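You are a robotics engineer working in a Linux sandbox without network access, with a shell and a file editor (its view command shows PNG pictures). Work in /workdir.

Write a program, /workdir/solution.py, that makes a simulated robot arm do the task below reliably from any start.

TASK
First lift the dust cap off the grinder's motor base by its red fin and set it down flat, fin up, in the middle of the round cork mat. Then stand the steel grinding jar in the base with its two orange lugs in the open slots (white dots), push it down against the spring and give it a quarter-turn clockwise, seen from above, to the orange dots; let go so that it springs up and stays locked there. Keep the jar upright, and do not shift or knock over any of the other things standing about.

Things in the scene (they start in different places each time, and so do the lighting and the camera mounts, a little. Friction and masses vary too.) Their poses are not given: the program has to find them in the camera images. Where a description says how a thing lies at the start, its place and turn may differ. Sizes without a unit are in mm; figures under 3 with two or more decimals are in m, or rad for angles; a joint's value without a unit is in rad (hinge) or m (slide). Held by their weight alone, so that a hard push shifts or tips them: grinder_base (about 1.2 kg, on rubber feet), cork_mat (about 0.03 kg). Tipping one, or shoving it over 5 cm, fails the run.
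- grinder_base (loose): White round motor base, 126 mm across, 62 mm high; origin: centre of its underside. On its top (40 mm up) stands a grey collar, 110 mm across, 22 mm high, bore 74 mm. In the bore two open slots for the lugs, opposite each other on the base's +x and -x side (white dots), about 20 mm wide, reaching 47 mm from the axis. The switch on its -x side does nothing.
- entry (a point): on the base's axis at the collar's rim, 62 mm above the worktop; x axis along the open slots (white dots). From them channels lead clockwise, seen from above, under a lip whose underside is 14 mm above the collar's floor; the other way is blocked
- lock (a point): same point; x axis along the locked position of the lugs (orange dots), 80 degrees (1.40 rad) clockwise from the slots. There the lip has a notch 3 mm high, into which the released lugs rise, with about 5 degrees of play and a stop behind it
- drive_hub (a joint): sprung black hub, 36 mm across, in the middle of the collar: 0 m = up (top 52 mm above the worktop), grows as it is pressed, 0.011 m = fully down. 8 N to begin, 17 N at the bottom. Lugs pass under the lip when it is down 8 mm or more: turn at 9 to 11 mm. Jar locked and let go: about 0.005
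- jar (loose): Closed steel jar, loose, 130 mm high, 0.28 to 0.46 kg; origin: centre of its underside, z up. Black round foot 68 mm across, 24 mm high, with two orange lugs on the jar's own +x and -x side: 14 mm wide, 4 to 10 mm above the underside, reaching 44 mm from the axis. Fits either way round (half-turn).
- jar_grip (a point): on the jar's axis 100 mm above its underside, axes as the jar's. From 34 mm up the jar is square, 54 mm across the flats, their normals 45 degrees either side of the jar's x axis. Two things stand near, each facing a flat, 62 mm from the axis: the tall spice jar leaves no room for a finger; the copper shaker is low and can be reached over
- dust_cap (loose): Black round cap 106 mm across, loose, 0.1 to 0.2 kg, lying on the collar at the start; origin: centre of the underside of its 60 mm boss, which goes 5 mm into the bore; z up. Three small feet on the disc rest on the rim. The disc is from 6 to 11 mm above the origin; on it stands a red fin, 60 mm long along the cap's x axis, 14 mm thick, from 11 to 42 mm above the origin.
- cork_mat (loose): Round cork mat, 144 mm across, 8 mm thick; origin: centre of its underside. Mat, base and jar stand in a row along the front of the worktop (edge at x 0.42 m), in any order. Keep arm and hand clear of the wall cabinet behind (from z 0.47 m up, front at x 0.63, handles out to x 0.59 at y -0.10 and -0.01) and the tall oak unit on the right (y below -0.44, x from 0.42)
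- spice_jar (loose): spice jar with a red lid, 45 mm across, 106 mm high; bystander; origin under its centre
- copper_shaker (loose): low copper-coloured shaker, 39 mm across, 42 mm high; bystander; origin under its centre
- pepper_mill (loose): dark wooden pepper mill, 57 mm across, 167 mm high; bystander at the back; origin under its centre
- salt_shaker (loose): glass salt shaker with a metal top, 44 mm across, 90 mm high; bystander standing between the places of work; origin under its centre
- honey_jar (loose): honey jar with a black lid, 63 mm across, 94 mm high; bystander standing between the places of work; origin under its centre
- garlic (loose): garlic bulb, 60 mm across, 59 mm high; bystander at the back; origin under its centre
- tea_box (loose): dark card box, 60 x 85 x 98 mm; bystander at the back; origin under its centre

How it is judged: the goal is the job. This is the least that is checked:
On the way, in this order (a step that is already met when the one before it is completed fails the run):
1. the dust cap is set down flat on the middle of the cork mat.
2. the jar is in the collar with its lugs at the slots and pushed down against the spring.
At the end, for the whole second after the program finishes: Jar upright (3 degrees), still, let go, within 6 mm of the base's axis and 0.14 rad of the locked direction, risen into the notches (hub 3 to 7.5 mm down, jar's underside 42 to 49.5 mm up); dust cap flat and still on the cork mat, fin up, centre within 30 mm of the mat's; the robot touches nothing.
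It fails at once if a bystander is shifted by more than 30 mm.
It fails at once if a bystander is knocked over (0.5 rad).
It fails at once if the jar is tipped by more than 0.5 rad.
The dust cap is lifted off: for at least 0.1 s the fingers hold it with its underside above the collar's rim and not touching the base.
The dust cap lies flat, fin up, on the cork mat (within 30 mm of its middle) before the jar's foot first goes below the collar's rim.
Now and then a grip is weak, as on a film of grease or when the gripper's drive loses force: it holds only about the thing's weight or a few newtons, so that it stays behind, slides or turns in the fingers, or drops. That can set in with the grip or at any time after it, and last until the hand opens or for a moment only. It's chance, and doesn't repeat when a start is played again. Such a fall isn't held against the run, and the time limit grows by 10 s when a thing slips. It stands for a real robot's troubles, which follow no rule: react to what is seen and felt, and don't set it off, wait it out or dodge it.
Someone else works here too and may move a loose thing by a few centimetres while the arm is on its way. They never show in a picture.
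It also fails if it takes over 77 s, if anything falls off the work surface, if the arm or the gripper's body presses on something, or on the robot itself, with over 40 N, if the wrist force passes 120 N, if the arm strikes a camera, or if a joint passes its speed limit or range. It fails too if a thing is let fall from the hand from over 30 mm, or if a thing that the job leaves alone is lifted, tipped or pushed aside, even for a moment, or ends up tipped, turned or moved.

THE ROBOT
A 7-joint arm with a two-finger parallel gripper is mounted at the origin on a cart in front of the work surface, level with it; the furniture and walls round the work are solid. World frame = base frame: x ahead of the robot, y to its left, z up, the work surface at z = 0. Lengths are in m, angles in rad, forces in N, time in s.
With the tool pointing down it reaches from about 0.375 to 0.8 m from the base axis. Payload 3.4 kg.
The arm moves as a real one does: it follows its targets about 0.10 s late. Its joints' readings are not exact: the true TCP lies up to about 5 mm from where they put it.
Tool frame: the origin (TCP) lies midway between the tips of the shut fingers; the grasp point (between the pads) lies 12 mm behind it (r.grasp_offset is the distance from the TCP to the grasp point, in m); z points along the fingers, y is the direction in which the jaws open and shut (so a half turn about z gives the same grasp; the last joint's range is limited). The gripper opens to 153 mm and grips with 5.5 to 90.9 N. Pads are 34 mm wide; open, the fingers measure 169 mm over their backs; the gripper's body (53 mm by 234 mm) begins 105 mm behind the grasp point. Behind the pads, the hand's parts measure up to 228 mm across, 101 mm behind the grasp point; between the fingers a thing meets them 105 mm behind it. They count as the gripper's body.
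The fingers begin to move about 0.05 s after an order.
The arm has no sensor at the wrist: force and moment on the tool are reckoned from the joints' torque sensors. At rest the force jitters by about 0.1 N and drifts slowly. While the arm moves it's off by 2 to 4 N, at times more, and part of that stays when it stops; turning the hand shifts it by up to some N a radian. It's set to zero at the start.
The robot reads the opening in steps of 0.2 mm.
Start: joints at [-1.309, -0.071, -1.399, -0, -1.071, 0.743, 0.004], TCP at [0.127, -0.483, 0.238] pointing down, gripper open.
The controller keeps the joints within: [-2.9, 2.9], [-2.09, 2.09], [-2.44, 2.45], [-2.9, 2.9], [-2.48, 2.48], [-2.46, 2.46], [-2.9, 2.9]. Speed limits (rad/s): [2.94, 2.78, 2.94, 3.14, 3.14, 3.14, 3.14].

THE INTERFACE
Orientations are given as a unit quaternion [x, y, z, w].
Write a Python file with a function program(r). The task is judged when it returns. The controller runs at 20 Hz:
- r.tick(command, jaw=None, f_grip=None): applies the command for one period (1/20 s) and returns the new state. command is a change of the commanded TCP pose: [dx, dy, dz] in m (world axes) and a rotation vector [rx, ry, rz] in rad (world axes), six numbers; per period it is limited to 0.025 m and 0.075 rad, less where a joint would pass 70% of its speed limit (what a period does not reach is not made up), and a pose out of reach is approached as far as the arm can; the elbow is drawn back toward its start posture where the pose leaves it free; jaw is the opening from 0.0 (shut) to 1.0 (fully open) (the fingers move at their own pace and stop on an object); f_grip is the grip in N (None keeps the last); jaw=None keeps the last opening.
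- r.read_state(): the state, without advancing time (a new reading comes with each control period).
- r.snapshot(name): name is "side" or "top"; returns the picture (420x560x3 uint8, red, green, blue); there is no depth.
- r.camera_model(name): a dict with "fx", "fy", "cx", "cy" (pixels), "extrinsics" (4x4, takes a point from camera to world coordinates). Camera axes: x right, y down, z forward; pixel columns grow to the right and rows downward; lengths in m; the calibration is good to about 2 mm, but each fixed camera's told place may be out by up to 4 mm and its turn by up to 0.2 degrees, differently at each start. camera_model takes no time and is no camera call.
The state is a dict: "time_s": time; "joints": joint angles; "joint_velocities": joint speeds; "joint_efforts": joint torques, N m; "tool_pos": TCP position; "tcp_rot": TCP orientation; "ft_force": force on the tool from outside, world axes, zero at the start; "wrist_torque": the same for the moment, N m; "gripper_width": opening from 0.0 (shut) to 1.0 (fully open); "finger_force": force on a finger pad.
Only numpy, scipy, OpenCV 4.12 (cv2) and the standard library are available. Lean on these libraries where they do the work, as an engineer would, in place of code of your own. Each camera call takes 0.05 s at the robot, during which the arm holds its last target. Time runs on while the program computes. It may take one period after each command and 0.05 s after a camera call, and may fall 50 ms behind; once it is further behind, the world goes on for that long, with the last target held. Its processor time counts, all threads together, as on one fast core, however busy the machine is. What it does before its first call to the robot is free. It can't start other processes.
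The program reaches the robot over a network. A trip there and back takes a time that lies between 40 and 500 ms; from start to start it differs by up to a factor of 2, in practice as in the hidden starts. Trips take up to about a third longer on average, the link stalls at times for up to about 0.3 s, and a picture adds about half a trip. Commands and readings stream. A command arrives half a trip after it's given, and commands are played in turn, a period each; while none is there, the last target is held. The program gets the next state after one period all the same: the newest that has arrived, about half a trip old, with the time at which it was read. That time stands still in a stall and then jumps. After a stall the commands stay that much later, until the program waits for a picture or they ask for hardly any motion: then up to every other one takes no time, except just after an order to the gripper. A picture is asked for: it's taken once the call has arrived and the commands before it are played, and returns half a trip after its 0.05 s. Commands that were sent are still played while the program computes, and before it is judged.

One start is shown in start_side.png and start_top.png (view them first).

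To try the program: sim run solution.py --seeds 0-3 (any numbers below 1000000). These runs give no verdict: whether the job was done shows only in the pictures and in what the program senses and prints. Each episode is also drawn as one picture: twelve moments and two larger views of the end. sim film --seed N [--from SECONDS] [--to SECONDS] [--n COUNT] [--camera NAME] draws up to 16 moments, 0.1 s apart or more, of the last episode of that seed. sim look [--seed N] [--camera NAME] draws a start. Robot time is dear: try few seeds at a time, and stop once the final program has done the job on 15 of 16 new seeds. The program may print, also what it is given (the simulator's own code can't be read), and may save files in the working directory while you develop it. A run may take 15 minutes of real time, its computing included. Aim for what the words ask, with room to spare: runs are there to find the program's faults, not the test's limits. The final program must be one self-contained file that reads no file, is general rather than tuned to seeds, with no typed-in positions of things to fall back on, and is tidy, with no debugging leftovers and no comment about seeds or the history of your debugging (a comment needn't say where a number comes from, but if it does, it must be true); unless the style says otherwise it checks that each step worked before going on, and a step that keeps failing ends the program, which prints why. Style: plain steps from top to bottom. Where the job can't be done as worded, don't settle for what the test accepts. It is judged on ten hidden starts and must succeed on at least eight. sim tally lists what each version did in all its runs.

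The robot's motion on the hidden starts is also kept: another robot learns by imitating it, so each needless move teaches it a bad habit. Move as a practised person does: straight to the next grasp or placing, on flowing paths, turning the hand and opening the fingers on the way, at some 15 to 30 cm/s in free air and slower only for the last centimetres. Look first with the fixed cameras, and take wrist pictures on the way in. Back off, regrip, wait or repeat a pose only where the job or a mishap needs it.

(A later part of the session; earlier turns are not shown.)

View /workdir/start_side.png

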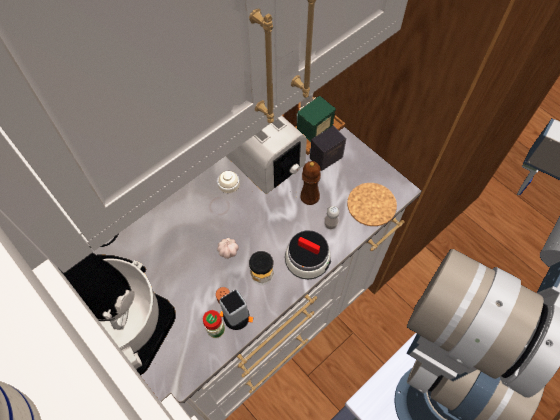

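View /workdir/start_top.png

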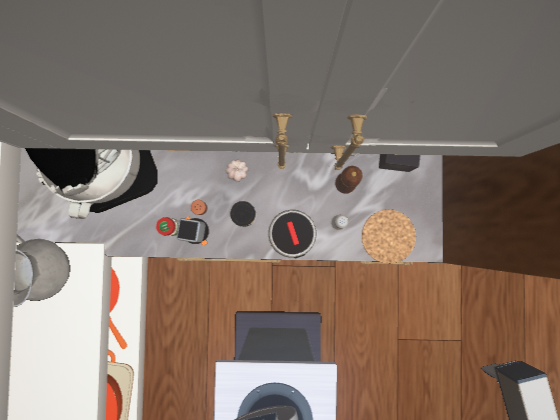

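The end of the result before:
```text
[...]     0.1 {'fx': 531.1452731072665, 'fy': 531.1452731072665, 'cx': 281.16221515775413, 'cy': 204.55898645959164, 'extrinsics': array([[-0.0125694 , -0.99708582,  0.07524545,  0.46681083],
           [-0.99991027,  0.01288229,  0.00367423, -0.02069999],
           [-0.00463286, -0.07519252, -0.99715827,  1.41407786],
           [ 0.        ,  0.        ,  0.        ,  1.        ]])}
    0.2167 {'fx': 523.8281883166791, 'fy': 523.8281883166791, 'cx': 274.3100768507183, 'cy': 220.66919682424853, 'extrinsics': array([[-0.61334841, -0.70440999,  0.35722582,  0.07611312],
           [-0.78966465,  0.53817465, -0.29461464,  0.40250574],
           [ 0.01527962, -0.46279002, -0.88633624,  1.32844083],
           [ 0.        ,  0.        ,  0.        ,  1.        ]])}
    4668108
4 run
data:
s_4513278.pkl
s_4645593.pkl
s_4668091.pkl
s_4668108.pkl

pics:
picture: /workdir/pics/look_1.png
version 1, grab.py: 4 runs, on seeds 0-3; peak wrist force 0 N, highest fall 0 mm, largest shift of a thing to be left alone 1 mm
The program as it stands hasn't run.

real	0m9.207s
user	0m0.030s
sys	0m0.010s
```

```bash
cd /workdir; mv data/s_4645593.pkl data/0.pkl; mv data/s_4668091.pkl data/1.pkl; mv data/s_4513278.pkl data/2.pkl; mv data/s_4668108.pkl data/3.pkl
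cat > v.py <<'E'
import pickle,cv2,numpy as np
T=[];S=[]
for i in range(4):
    d=pickle.load(open(f'data/{i}.pkl','rb'))
    print(np.std(d['top'][0].astype(float)-d['top2']))
    T.append(cv2.resize(d['top'][0][170:280,120:450,::-1],None,fx=4,fy=4,interpolation=cv2.INTER_CUBIC))
    S.append(cv2.resize(d['side'][0][150:370,170:430,::-1],None,fx=3.5,fy=3.5,interpolation=cv2.INTER_CUBIC))
cv2.imwrite('t.png',np.vstack(T));cv2.imwrite('s.png',np.vstack([np.hstack(S[:2]),np.hstack(S[2:])]))
E
python3 v.py; python3 -c "
import cv2;print(cv2.imread('pics/look_1.png').shape)"
```

View /workdir/t.png

View /workdir/s.png

View /workdir/pics/look_1.png

```text
0.827574599612338
0.8461822826506066
0.7867390501877345
1.0444152457393807
(420, 560, 3)
```

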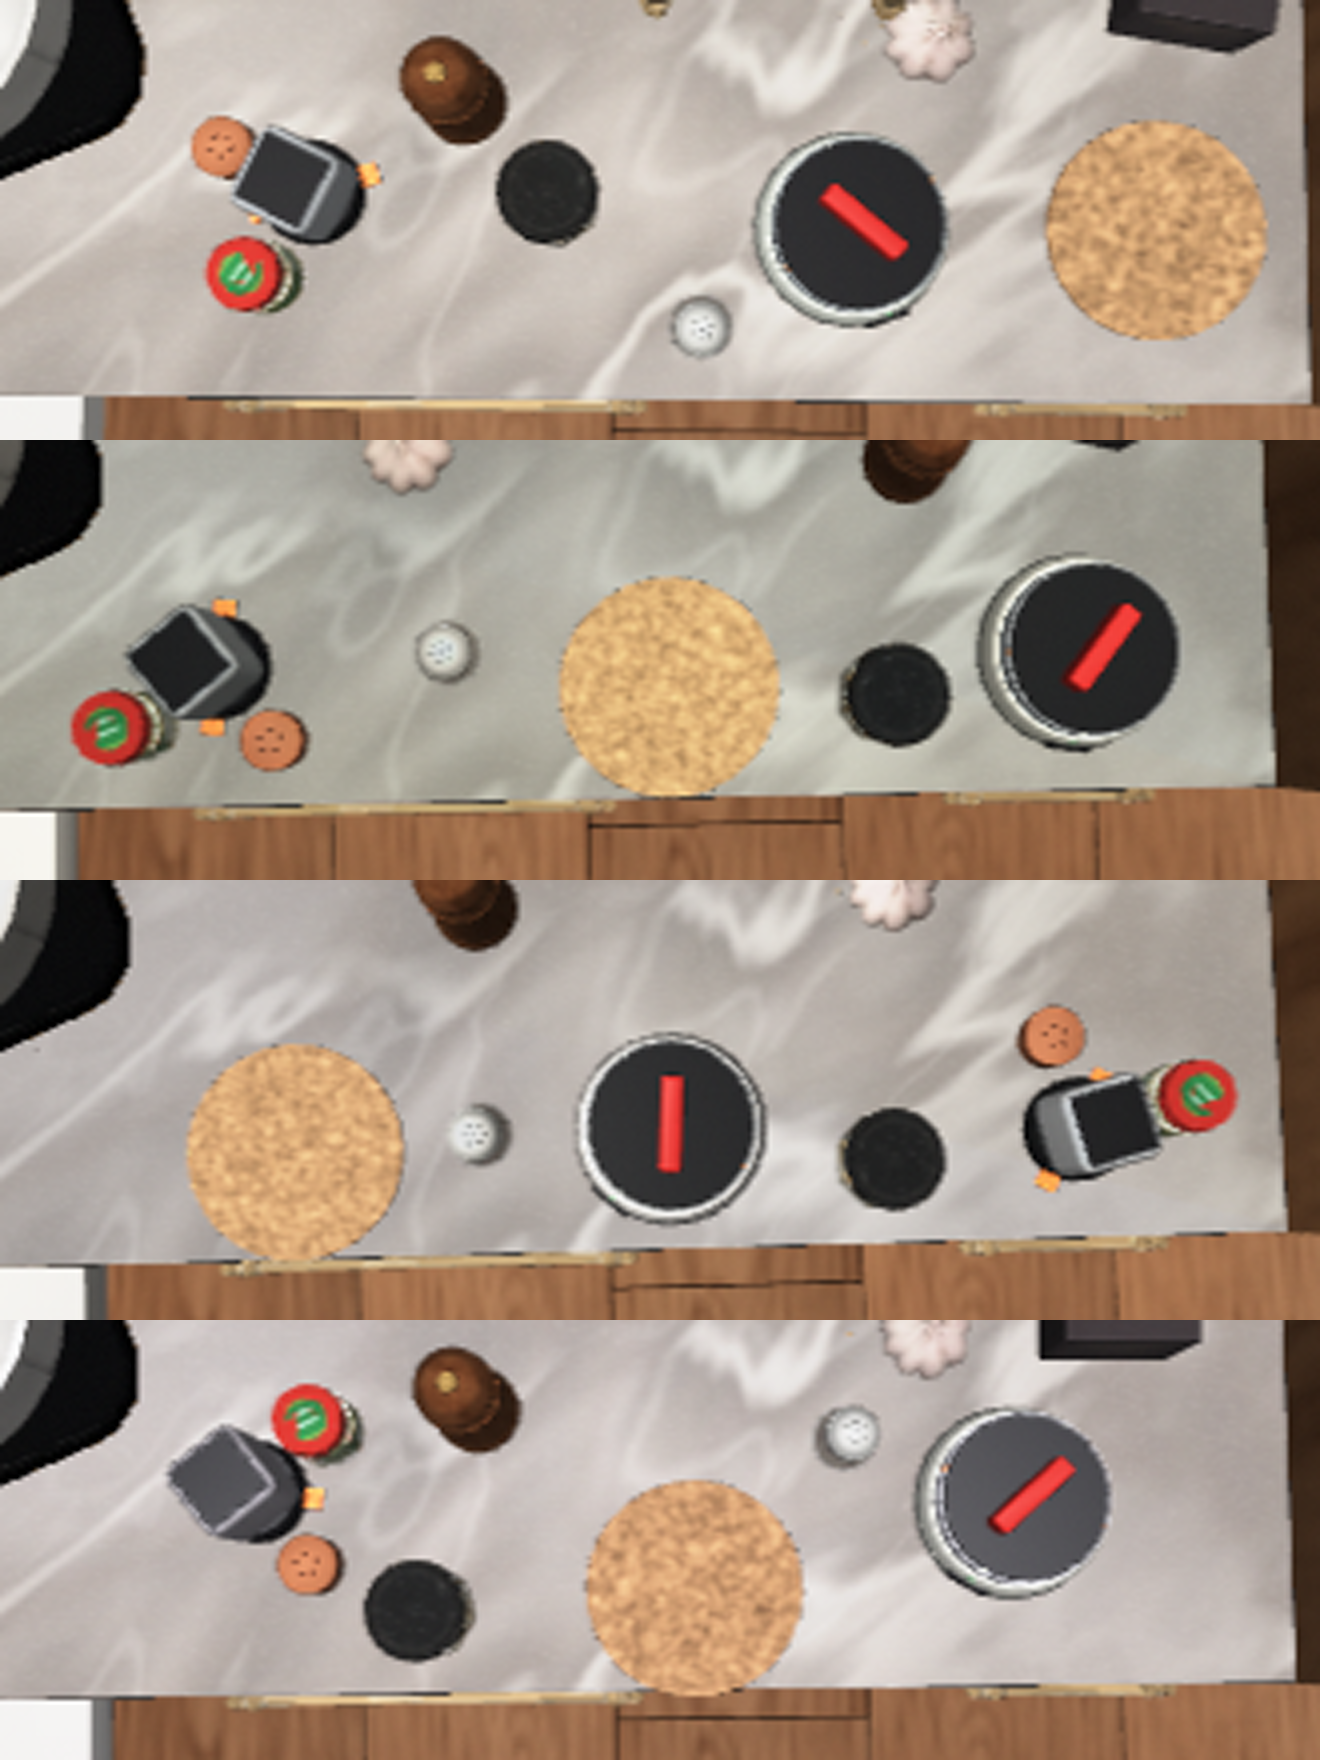

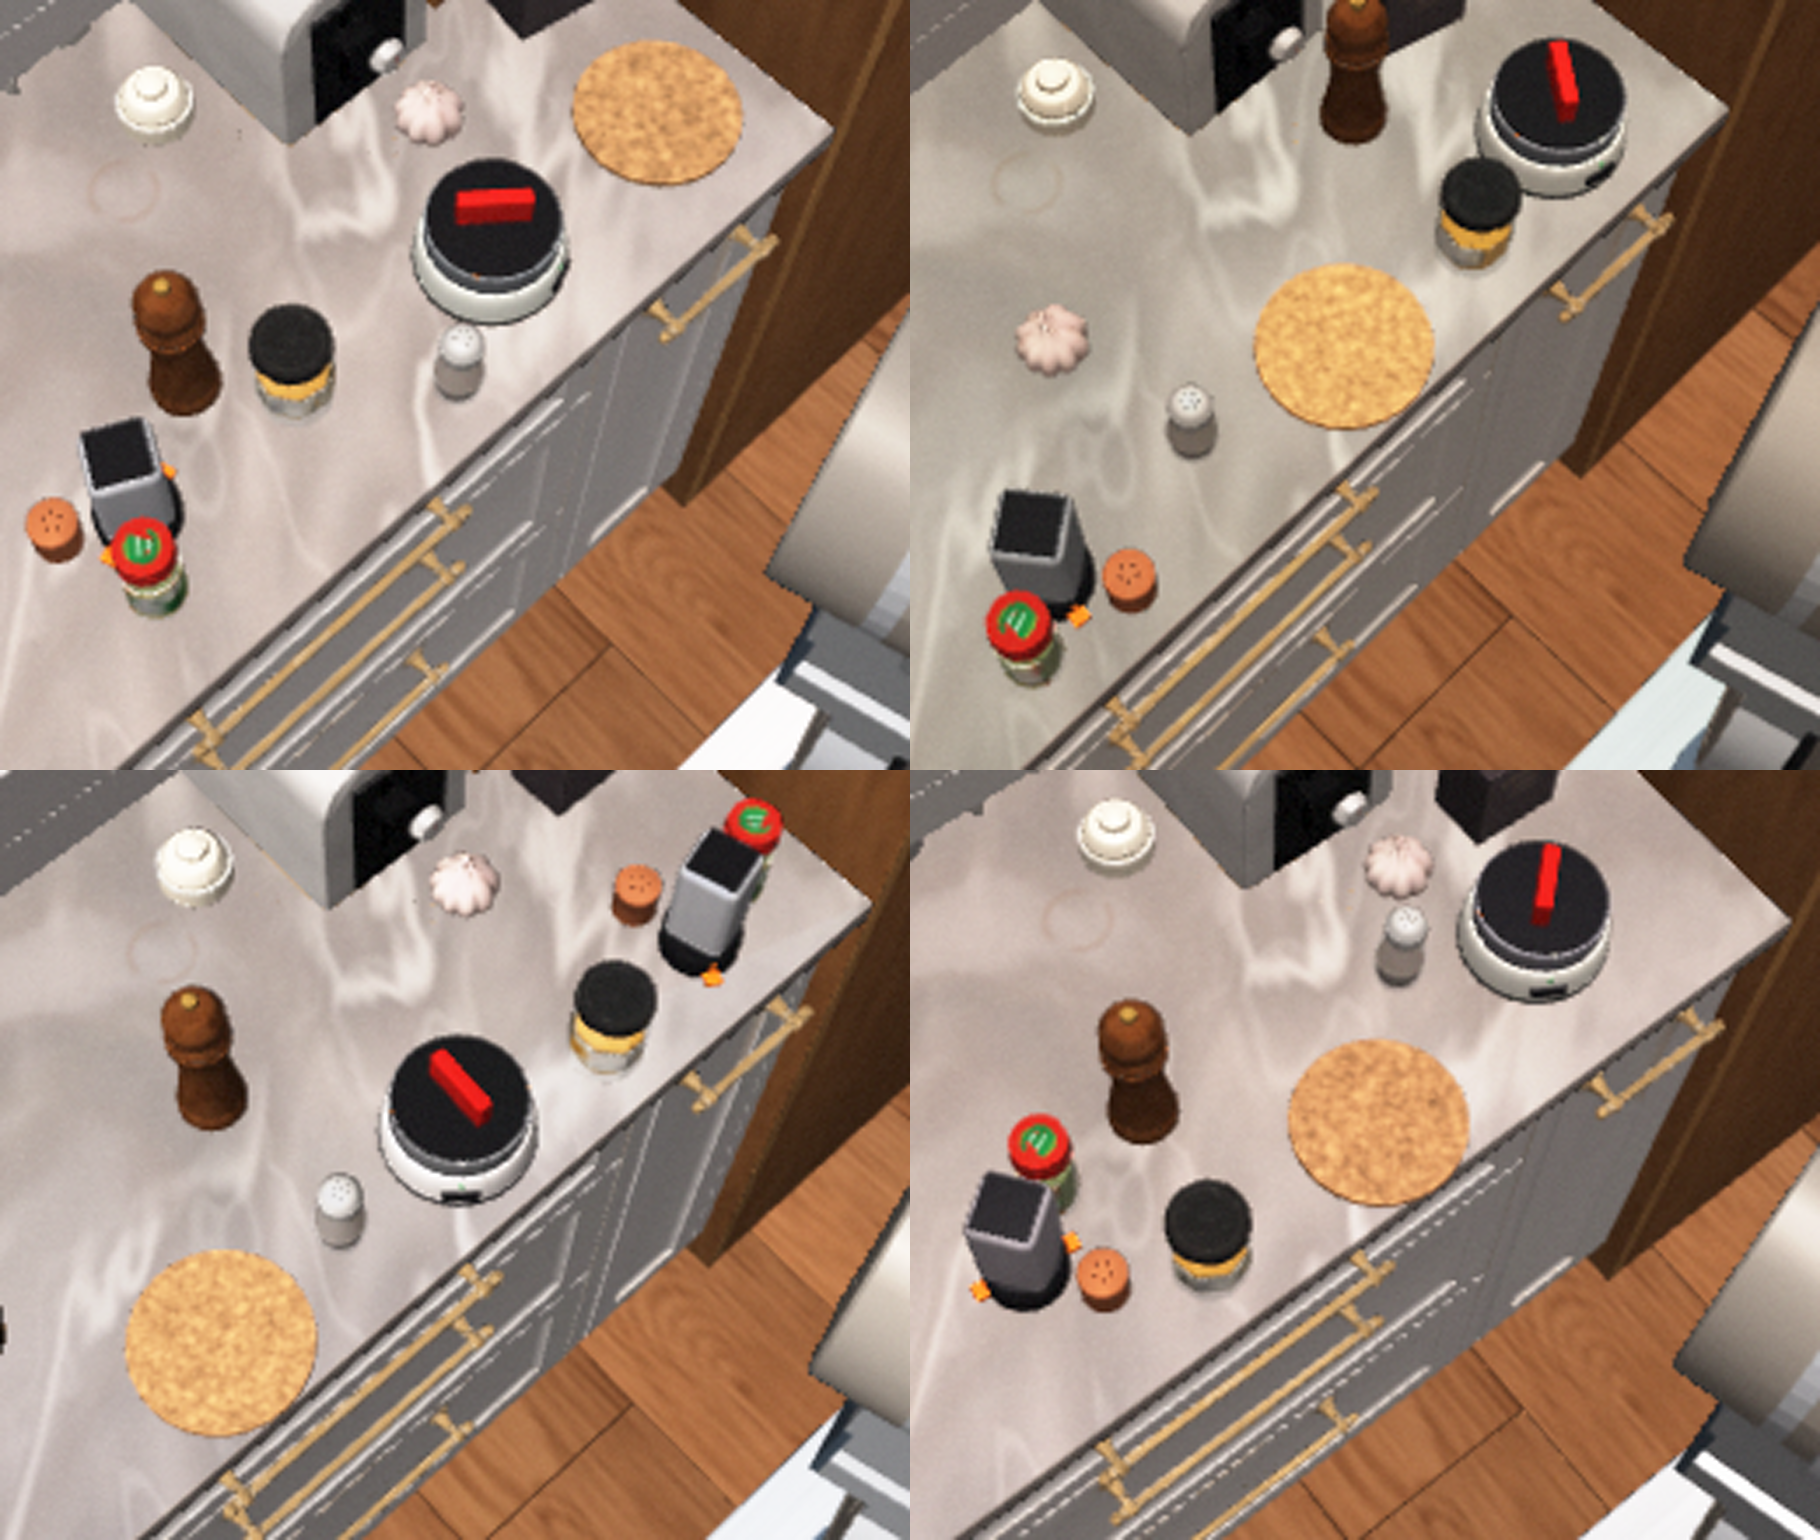

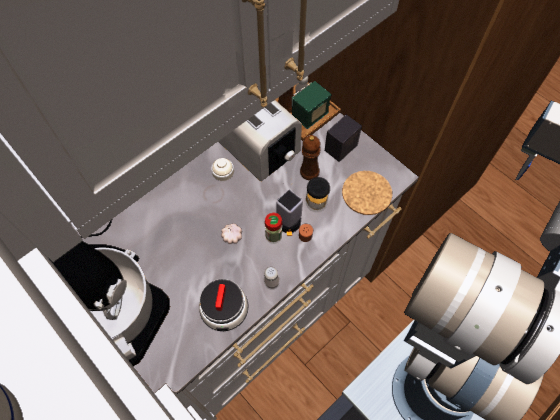

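```bash
cd /workdir; cat > ex.py <<'E'
import numpy as np, pickle, cv2
from scipy.spatial.transform import Rotation as R
def back(m,uv,z):
    E=np.array(m['extrinsics']); uv=np.atleast_2d(uv)
    d=np.c_[(uv[:,0]-m['cx'])/m['fx'],(uv[:,1]-m['cy'])/m['fy'],np.ones(len(uv))]@E[:3,:3].T
    return (E[:3,3]+d*((z-E[2,3])/d[:,2])[:,None])[:,:2]
def blobs(mask,m,z):
    n,l=cv2.connectedComponents(mask.astype(np.uint8)); o=[]
    for i in range(1,n):
        v,u=np.nonzero(l==i)
        if len(u)<30: continue
        p=back(m,np.c_[u,v],z); c=p.mean(0)
        if .43<c[0]<.65 and abs(c[1])<.43:
            w,V=np.linalg.eigh(np.cov(p.T)); o.append((c,np.sqrt(w),np.arctan2(V[1,1],V[0,1]),len(u)))
    return o
def program(r):
    log=[];pics=[]
    M={n:r.camera_model(n) for n in('top','side')}
    def snap(t): pics.append((t,r.read_state(),{n:r.snapshot(n) for n in M}))
    snap('start'); h=cv2.cvtColor(pics[0][2]['top'],cv2.COLOR_RGB2HSV).astype(int)
    h[262:]=0
    red=blobs(((h[...,0]<5)|(h[...,0]>172))&(h[...,1]>150)&(h[...,2]>120),M['top'],.097)
    fin=max(red,key=lambda b:b[1][1]/b[1][0])
    mat=max(blobs((h[...,0]>10)&(h[...,0]<25)&(h[...,1]>80)&(h[...,2]>165),M['top'],.008),key=lambda b:b[3])
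    print(red,mat)
    s=r.read_state(); y=R.from_quat(s['tcp_rot']).as_matrix()[:,1]
    cmd=np.r_[s['tool_pos'],np.arctan2(y[1],y[0])]
    def go(p,v=.2,jaw=None,f=None,w=6):
        p=np.array(p);p0=cmd.copy(); n=int(max(np.linalg.norm((p-p0)[:3])/v,abs(p[3]-p0[3])/.8)*20)+4
        for i in range(1,n+1+w):
            t=min(1,i/n); q=p0+(p-p0)*t*t*(3-2*t); d=q-cmd; cmd[:]=q
            log.append((cmd.copy(),r.tick([*d[:3],0,0,d[3]],jaw,f)))
        s=log[-1][1];print(s['time_s'],p.round(4),(s['tool_pos']-p[:3]).round(4),s['ft_force'].round(1),s['gripper_width']*153,s['finger_force'],s['joints'].round(2))
    a=fin[2]+np.pi/2; a=a%np.pi
    go([.36,-.24,.23,(a+cmd[3])/2],jaw=.4,w=0);snap('via')
    go([*fin[0],.2,a]);snap('high')
    go([*fin[0],.125,a]);snap('hover')
    go([*fin[0],.076,a],.08);go(cmd,jaw=0,f=40,w=16);snap('grip')
    go([*fin[0],.17,a]);snap('lift')
    go([*mat[0],.17,np.pi/2]);snap('overmat')
    go([*mat[0],.04,np.pi/2]);snap('low')
    f0=log[-1][1]['ft_force'][2]
    for i in range(40):
        cmd[2]-=.0005; s=r.tick([0,0,-.0005,0,0,0]);log.append((cmd.copy(),s));print(round(cmd[2],4),s['tool_pos'][2].round(4),s['ft_force'].round(1))
        if s['ft_force'][2]-f0>6:break
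    go(cmd);go(cmd,jaw=.4,w=10);snap('rel')
    go([*mat[0],.17,np.pi/2]);snap('up')
    sp=min(red,key=lambda b:b[1][1]/b[1][0])
    go([.52,sp[0][1]*.87,.17,np.pi/2],jaw=.6);snap('jar')
    pickle.dump((M,log,pics),open('data/ex_%d.pkl'%int(M['top']['extrinsics'][0][3]*1e7),'wb'))
E
sim run ex.py --seeds 1-2; ls pics data
```

```text
seed 1: ran (19.91 s)
  peaks (forces smoothed over 0.04 s; joint_speed as a share of its limit): {'wrist_N': 21.5, 'joint_speed': 0.25}
  printed:
    [(array([ 0.50827474, -0.30293511]), array([0.00417662, 0.01708693]), np.float64(2.483347346053406), 143), (array([0.47067085, 0.3037921 ]), array([0.01238741, 0.01335185]), np.float64(2.1772927994100266), 160)] (array([ 0.49021622, -0.03776901]), array([0.03554933, 0.03570467]), np.float64(2.301002917062827), 2355)
    2.0667 [ 0.36   -0.24    0.23    0.5852] [-0.0058 -0.0049  0.0007] [ 1.2  0.1 -1.9] 61.18899280575538 0.0 [-0.6  -0.27 -1.58  0.   -1.17  0.67  0.39]
    3.6333 [ 0.5083 -0.3029  0.2     0.9126] [-0.0007 -0.0004  0.0005] [ 3.1  3.5 -1.6] 61.18899280575538 0.0 [-0.54  0.19 -1.22  0.   -0.93  0.79  0.12]
    4.7167 [ 0.5083 -0.3029  0.125   0.9126] [ 0.0004 -0.0006  0.0007] [ 2.   4.7 -0.5] 61.18899280575538 0.0 [-0.53  0.22 -1.34  0.   -0.9   0.68  0.12]
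    6.0583 [ 0.5083 -0.3029  0.076   0.9126] [-0.0001 -0.0003  0.0003] [1.2 3.8 0.4] 61.18899280575538 0.0 [-0.53  0.25 -1.41 -0.   -0.87  0.61  0.12]
    7.05 [ 0.5083 -0.3029  0.076   0.9126] [ 0.0001 -0.0005  0.0006] [ 2.7  4.4 -1.5] 13.847050359712227 39.998103976249695 [-0.53  0.25 -1.41 -0.   -0.88  0.61  0.12]
    8.25 [ 0.5083 -0.3029  0.17    0.9126] [-0.0004 -0.0002  0.0003] [ 0.3  4.8 -1.4] 13.847050359712227 39.99867618083954 [-0.53  0.2  -1.27 -0.   -0.93  0.74  0.12]
    10.2833 [ 0.4902 -0.0378  0.17    1.5708] [-0.0001 -0.0004  0.0007] [ 2.5  5.1 -1. ] 13.847050359712227 39.999040961265564 [-0.07 -0.09 -1.55  0.   -1.06  0.63 -0.07]
    11.675 [ 0.4902 -0.0378  0.04    1.5708] [ 0.0006 -0.0004  0.0011] [ 1.9  5.1 -2.6] 13.847050359712227 39.99855816364288 [-0.07 -0.01 -1.74  0.   -0.96  0.45 -0.07]
    0.0395 0.0416 [ 1.8  4.9 -2.4]
    0.039 0.0415 [ 1.8  4.8 -2.5]
    0.0385 0.0412 [ 2.   4.  -1.1]
    0.038 0.041 [ 1.8  4.5 -1.3]
    0.0375 0.0405 [ 3.   5.  -1.8]
    0.037 0.0399 [ 2.7  6.1 -1.1]
    0.0365 0.039 [ 1.6  6.2 -0.3]
    0.036 0.0383 [ 1.8  5.4 -0.4]
    0.0355 0.0377 [ 1.3  5.5 -1. ]
    0.035 0.0371 [1.4 5.8 0.2]
    0.0345 0.0366 [1.4 6.2 1.3]
    0.034 0.0361 [1.2 6.8 1.8]
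    0.0335 0.0356 [2.  6.2 1.1]
    0.033 0.0351 [1.4 7.6 1.1]
    0.0325 0.0347 [0.8 8.  1.2]
    0.032 0.0341 [0.7 6.8 0.2]
    0.0315 0.0336 [-0.1  6.9  0.2]
    0.031 0.0331 [ 1.5  6.6 -0.9]
    0.0305 0.0327 [ 1.9  7.  -0.6]
    0.03 0.0321 [ 2.7  6.2 -1.5]
    0.0295 0.0316 [ 2.6  6.5 -1. ]
    0.029 0.0311 [2.2 4.3 0.1]
    0.0285 0.0307 [ 2.5  6.  -0.4]
    0.028 0.0301 [ 2.   5.7 -1.1]
    0.0275 0.0297 [ 0.9  5.  -0.7]
    0.027 0.0291 [0.9 5.9 0.2]
    0.0265 0.0287 [ 2.4  7.2 -0.4]
    0.026 0.0281 [2.5 7.4 0.1]
    0.0255 0.0276 [3.2 6.  0. ]
    0.025 0.0273 [ 0.3  4.3 12.3]
    13.9083 [ 0.4902 -0.0378  0.025   1.5708] [ 0.0001 -0.0005  0.0022] [-3.3  7.3 20.7] 13.847050359712227 40.026989579200745 [-0.07  0.   -1.76 -0.   -0.95  0.44 -0.07]
    14.6083 [ 0.4902 -0.0378  0.025   1.5708] [ 0.0001 -0.0005  0.0004] [ 2.2  7.3 -0. ] 61.18899280575538 0.0 [-0.07  0.   -1.76 -0.   -0.94  0.43 -0.07]
    16.0583 [ 0.4902 -0.0378  0.17    1.5708] [-0.0001 -0.0004  0.0005] [1.  4.6 0.7] 61.18899280575538 0.0 [-0.07 -0.09 -1.55 -0.   -1.05  0.63 -0.07]
    18.325 [0.52   0.2643 0.17   1.5708] [-0.0001 -0.0007  0.0005] [2.3 3.7 0.9] 91.87705035971221 0.0 [ 0.47  0.17 -1.3   0.   -0.93  0.74  0.47]
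seed 2: ran (21.52 s)
  peaks (forces smoothed over 0.04 s; joint_speed as a share of its limit): {'wrist_N': 18.88, 'joint_speed': 0.21}; upsets: ['cork_mat was moved 19 mm at 10.1 s']
  printed:
    [(array([ 0.5107386 , -0.35752622]), array([0.01270916, 0.0136259 ]), np.float64(1.5598332635793477), 173), (array([ 0.50401729, -0.03058114]), array([0.00416626, 0.01706258]), np.float64(3.08242862242201), 139)] (array([0.49665436, 0.21887059]), array([0.03464498, 0.03606667]), np.float64(1.5057379106442246), 2225)
    2.1833 [ 0.36   -0.24    0.23    0.8847] [-0.0043 -0.0034  0.0007] [0.  0.4 0.7] 61.18899280575538 0.0 [-0.6  -0.27 -1.58  0.   -1.17  0.67  0.1 ]
    4.1833 [ 0.504  -0.0306  0.2     1.5116] [-0.     -0.0007  0.0008] [-0.5 -1.   1.1] 61.18899280575538 0.0 [-0.06 -0.06 -1.46  0.   -1.05  0.69  0.  ]
    5.2583 [ 0.504  -0.0306  0.125   1.5116] [-0.0016 -0.0004 -0.0003] [-0.2  0.  -2. ] 61.18899280575538 0.0 [-0.06 -0.04 -1.59  0.   -1.01  0.58  0.  ]
    6.6083 [ 0.504  -0.0306  0.076   1.5116] [-0.0001 -0.0004  0.0003] [-2.2  0.9 -0.4] 61.18899280575538 0.0 [-0.06 -0.   -1.66  0.   -0.97  0.51  0.  ]
    7.6167 [ 0.504  -0.0306  0.076   1.5116] [ 0.0004 -0.0005  0.0008] [-1.6  1.1 -0.8] 13.847050359712227 39.98939752578735 [-0.06 -0.01 -1.66 -0.   -0.97  0.51  0.  ]
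    8.8083 [ 0.504  -0.0306  0.17    1.5116] [-0.0004 -0.0004  0.0003] [ 1.7 -1.1 -0.6] 13.847050359712227 39.989025592803955 [-0.06 -0.05 -1.52 -0.   -1.03  0.64  0.  ]
    10.7583 [0.4967 0.2189 0.17   1.5708] [ 0.0001 -0.0007  0.0006] [ 1.4  0.7 -1.5] 13.847050359712227 39.98784899711609 [ 0.42  0.06 -1.42 -0.   -0.99  0.68  0.42]
    12.15 [0.4967 0.2189 0.04   1.5708] [ 0.0004 -0.0002  0.0009] [-0.4  2.4 -2. ] 13.847050359712227 39.98940646648407 [ 0.42  0.13 -1.6   0.   -0.9   0.51  0.42]
    0.0395 0.0416 [ 0.7  0.7 -1.5]
    0.039 0.0415 [ 0.4  0.4 -1.9]
    0.0385 0.0413 [ 0.4  0.5 -1.7]
    0.038 0.0411 [-0.2 -0.2 -2.6]
    0.0375 0.0407 [-1.1 -0.4 -0.8]
    0.037 0.0401 [-0.5 -0.8  0.1]
    0.0365 0.0395 [ 0.8  0.4 -0.9]
    0.036 0.0386 [-1.2  0.9 -1.5]
    0.0355 0.0379 [-2.4  0.2  0.4]
    0.035 0.0372 [-0.7  0.7 -1.8]
    0.0345 0.0366 [-0.2 -0.1 -1.3]
    0.034 0.0361 [-0.1  1.3 -0.5]
    0.0335 0.0357 [ 0.2  1.6 -2.7]
    0.033 0.0352 [ 0.6  0.5 -1.5]
    0.0325 0.0347 [-1.2  0.1 -0.7]
    0.032 0.0343 [-1.3  0.2 -0.8]
    0.0315 0.0337 [-1.   0.2 -1. ]
    0.031 0.0332 [-0.7  1.7 -0.2]
    0.0305 0.0326 [ 0.1  0.6 -1. ]
    0.03 0.0321 [-0.9 -0.4 -0.6]
    0.0295 0.0317 [-1.5 -1.3 -1.1]
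    0.029 0.0312 [-1.7  0.6 -0.6]
    0.0285 0.0307 [-1.8  1.  -0.2]
    0.028 0.0301 [-0.7  0.6 -1.5]
    0.0275 0.0296 [ 1.8  2.1 -1.1]
    0.027 0.0291 [ 2.1  1.7 -2. ]
    0.0265 0.0286 [ 1.   1.  -2.7]
    0.026 0.0281 [ 1.7  0.9 -2.5]
    0.0255 0.0276 [ 2.1 -0.3 -2.1]
    0.025 0.0272 [-1.3  1.1 11.6]
    14.3833 [0.4967 0.2189 0.025  1.5708] [ 0.0001 -0.0003  0.0022] [-3.6 -0.  17.7] 13.847050359712227 39.99824523925781 [ 0.42  0.15 -1.61  0.   -0.89  0.49  0.42]
    15.0833 [0.4967 0.2189 0.025  1.5708] [ 0.     -0.0004  0.0004] [ 0.4  1.2 -1.4] 61.18899280575538 0.0 [ 0.42  0.15 -1.61  0.   -0.89  0.49  0.42]
    16.5333 [0.4967 0.2189 0.17   1.5708] [-0.0003 -0.0005  0.0003] [-0.   0.5 -0.9] 61.18899280575538 0.0 [ 0.42  0.06 -1.42  0.   -0.99  0.68  0.42]
    19.9333 [ 0.52   -0.311   0.17    1.5708] [ 0.     -0.0002  0.0006] [ 0.6  1.7 -1.5] 91.87705035971221 0.0 [-0.54  0.24 -1.23 -0.   -0.91  0.77 -0.54]
seed 1 drawn, picture: /workdir/pics/film_6_1.png
seed 2 drawn, picture: /workdir/pics/film_6_2.png
2 run
data:
0.pkl
1.pkl
2.pkl
3.pkl
ex_4513278.pkl
ex_4668091.pkl

pics:
film_6_1.png
film_6_2.png
look_1.png
```

```bash
cd /workdir; mv data/ex_4668091.pkl data/ex1.pkl; mv data/ex_4513278.pkl data/ex2.pkl
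cat > v.py <<'E'
import pickle,cv2,numpy as np
for i in (1,2):
    M,log,pics=pickle.load(open(f'data/ex{i}.pkl','rb'))
    T=[]
    for t,s,p in pics:
        if t in('start','low','high'):continue
        a=np.hstack([p['top'][110:340,120:450,::-1],p['side'][130:360,170:450,::-1]]); a=cv2.resize(a,None,fx=1.6,fy=1.6,interpolation=cv2.INTER_CUBIC);cv2.putText(a,t,(5,20),0,.7,(0,255,255),2);T.append(a)
    cv2.imwrite(f'e{i}.png',np.vstack([np.hstack(T[k:k+2]) for k in range(0,8,2)]))
E
python3 v.py
```

View /workdir/e1.png

View /workdir/e2.png

View /workdir/pics/film_6_2.png

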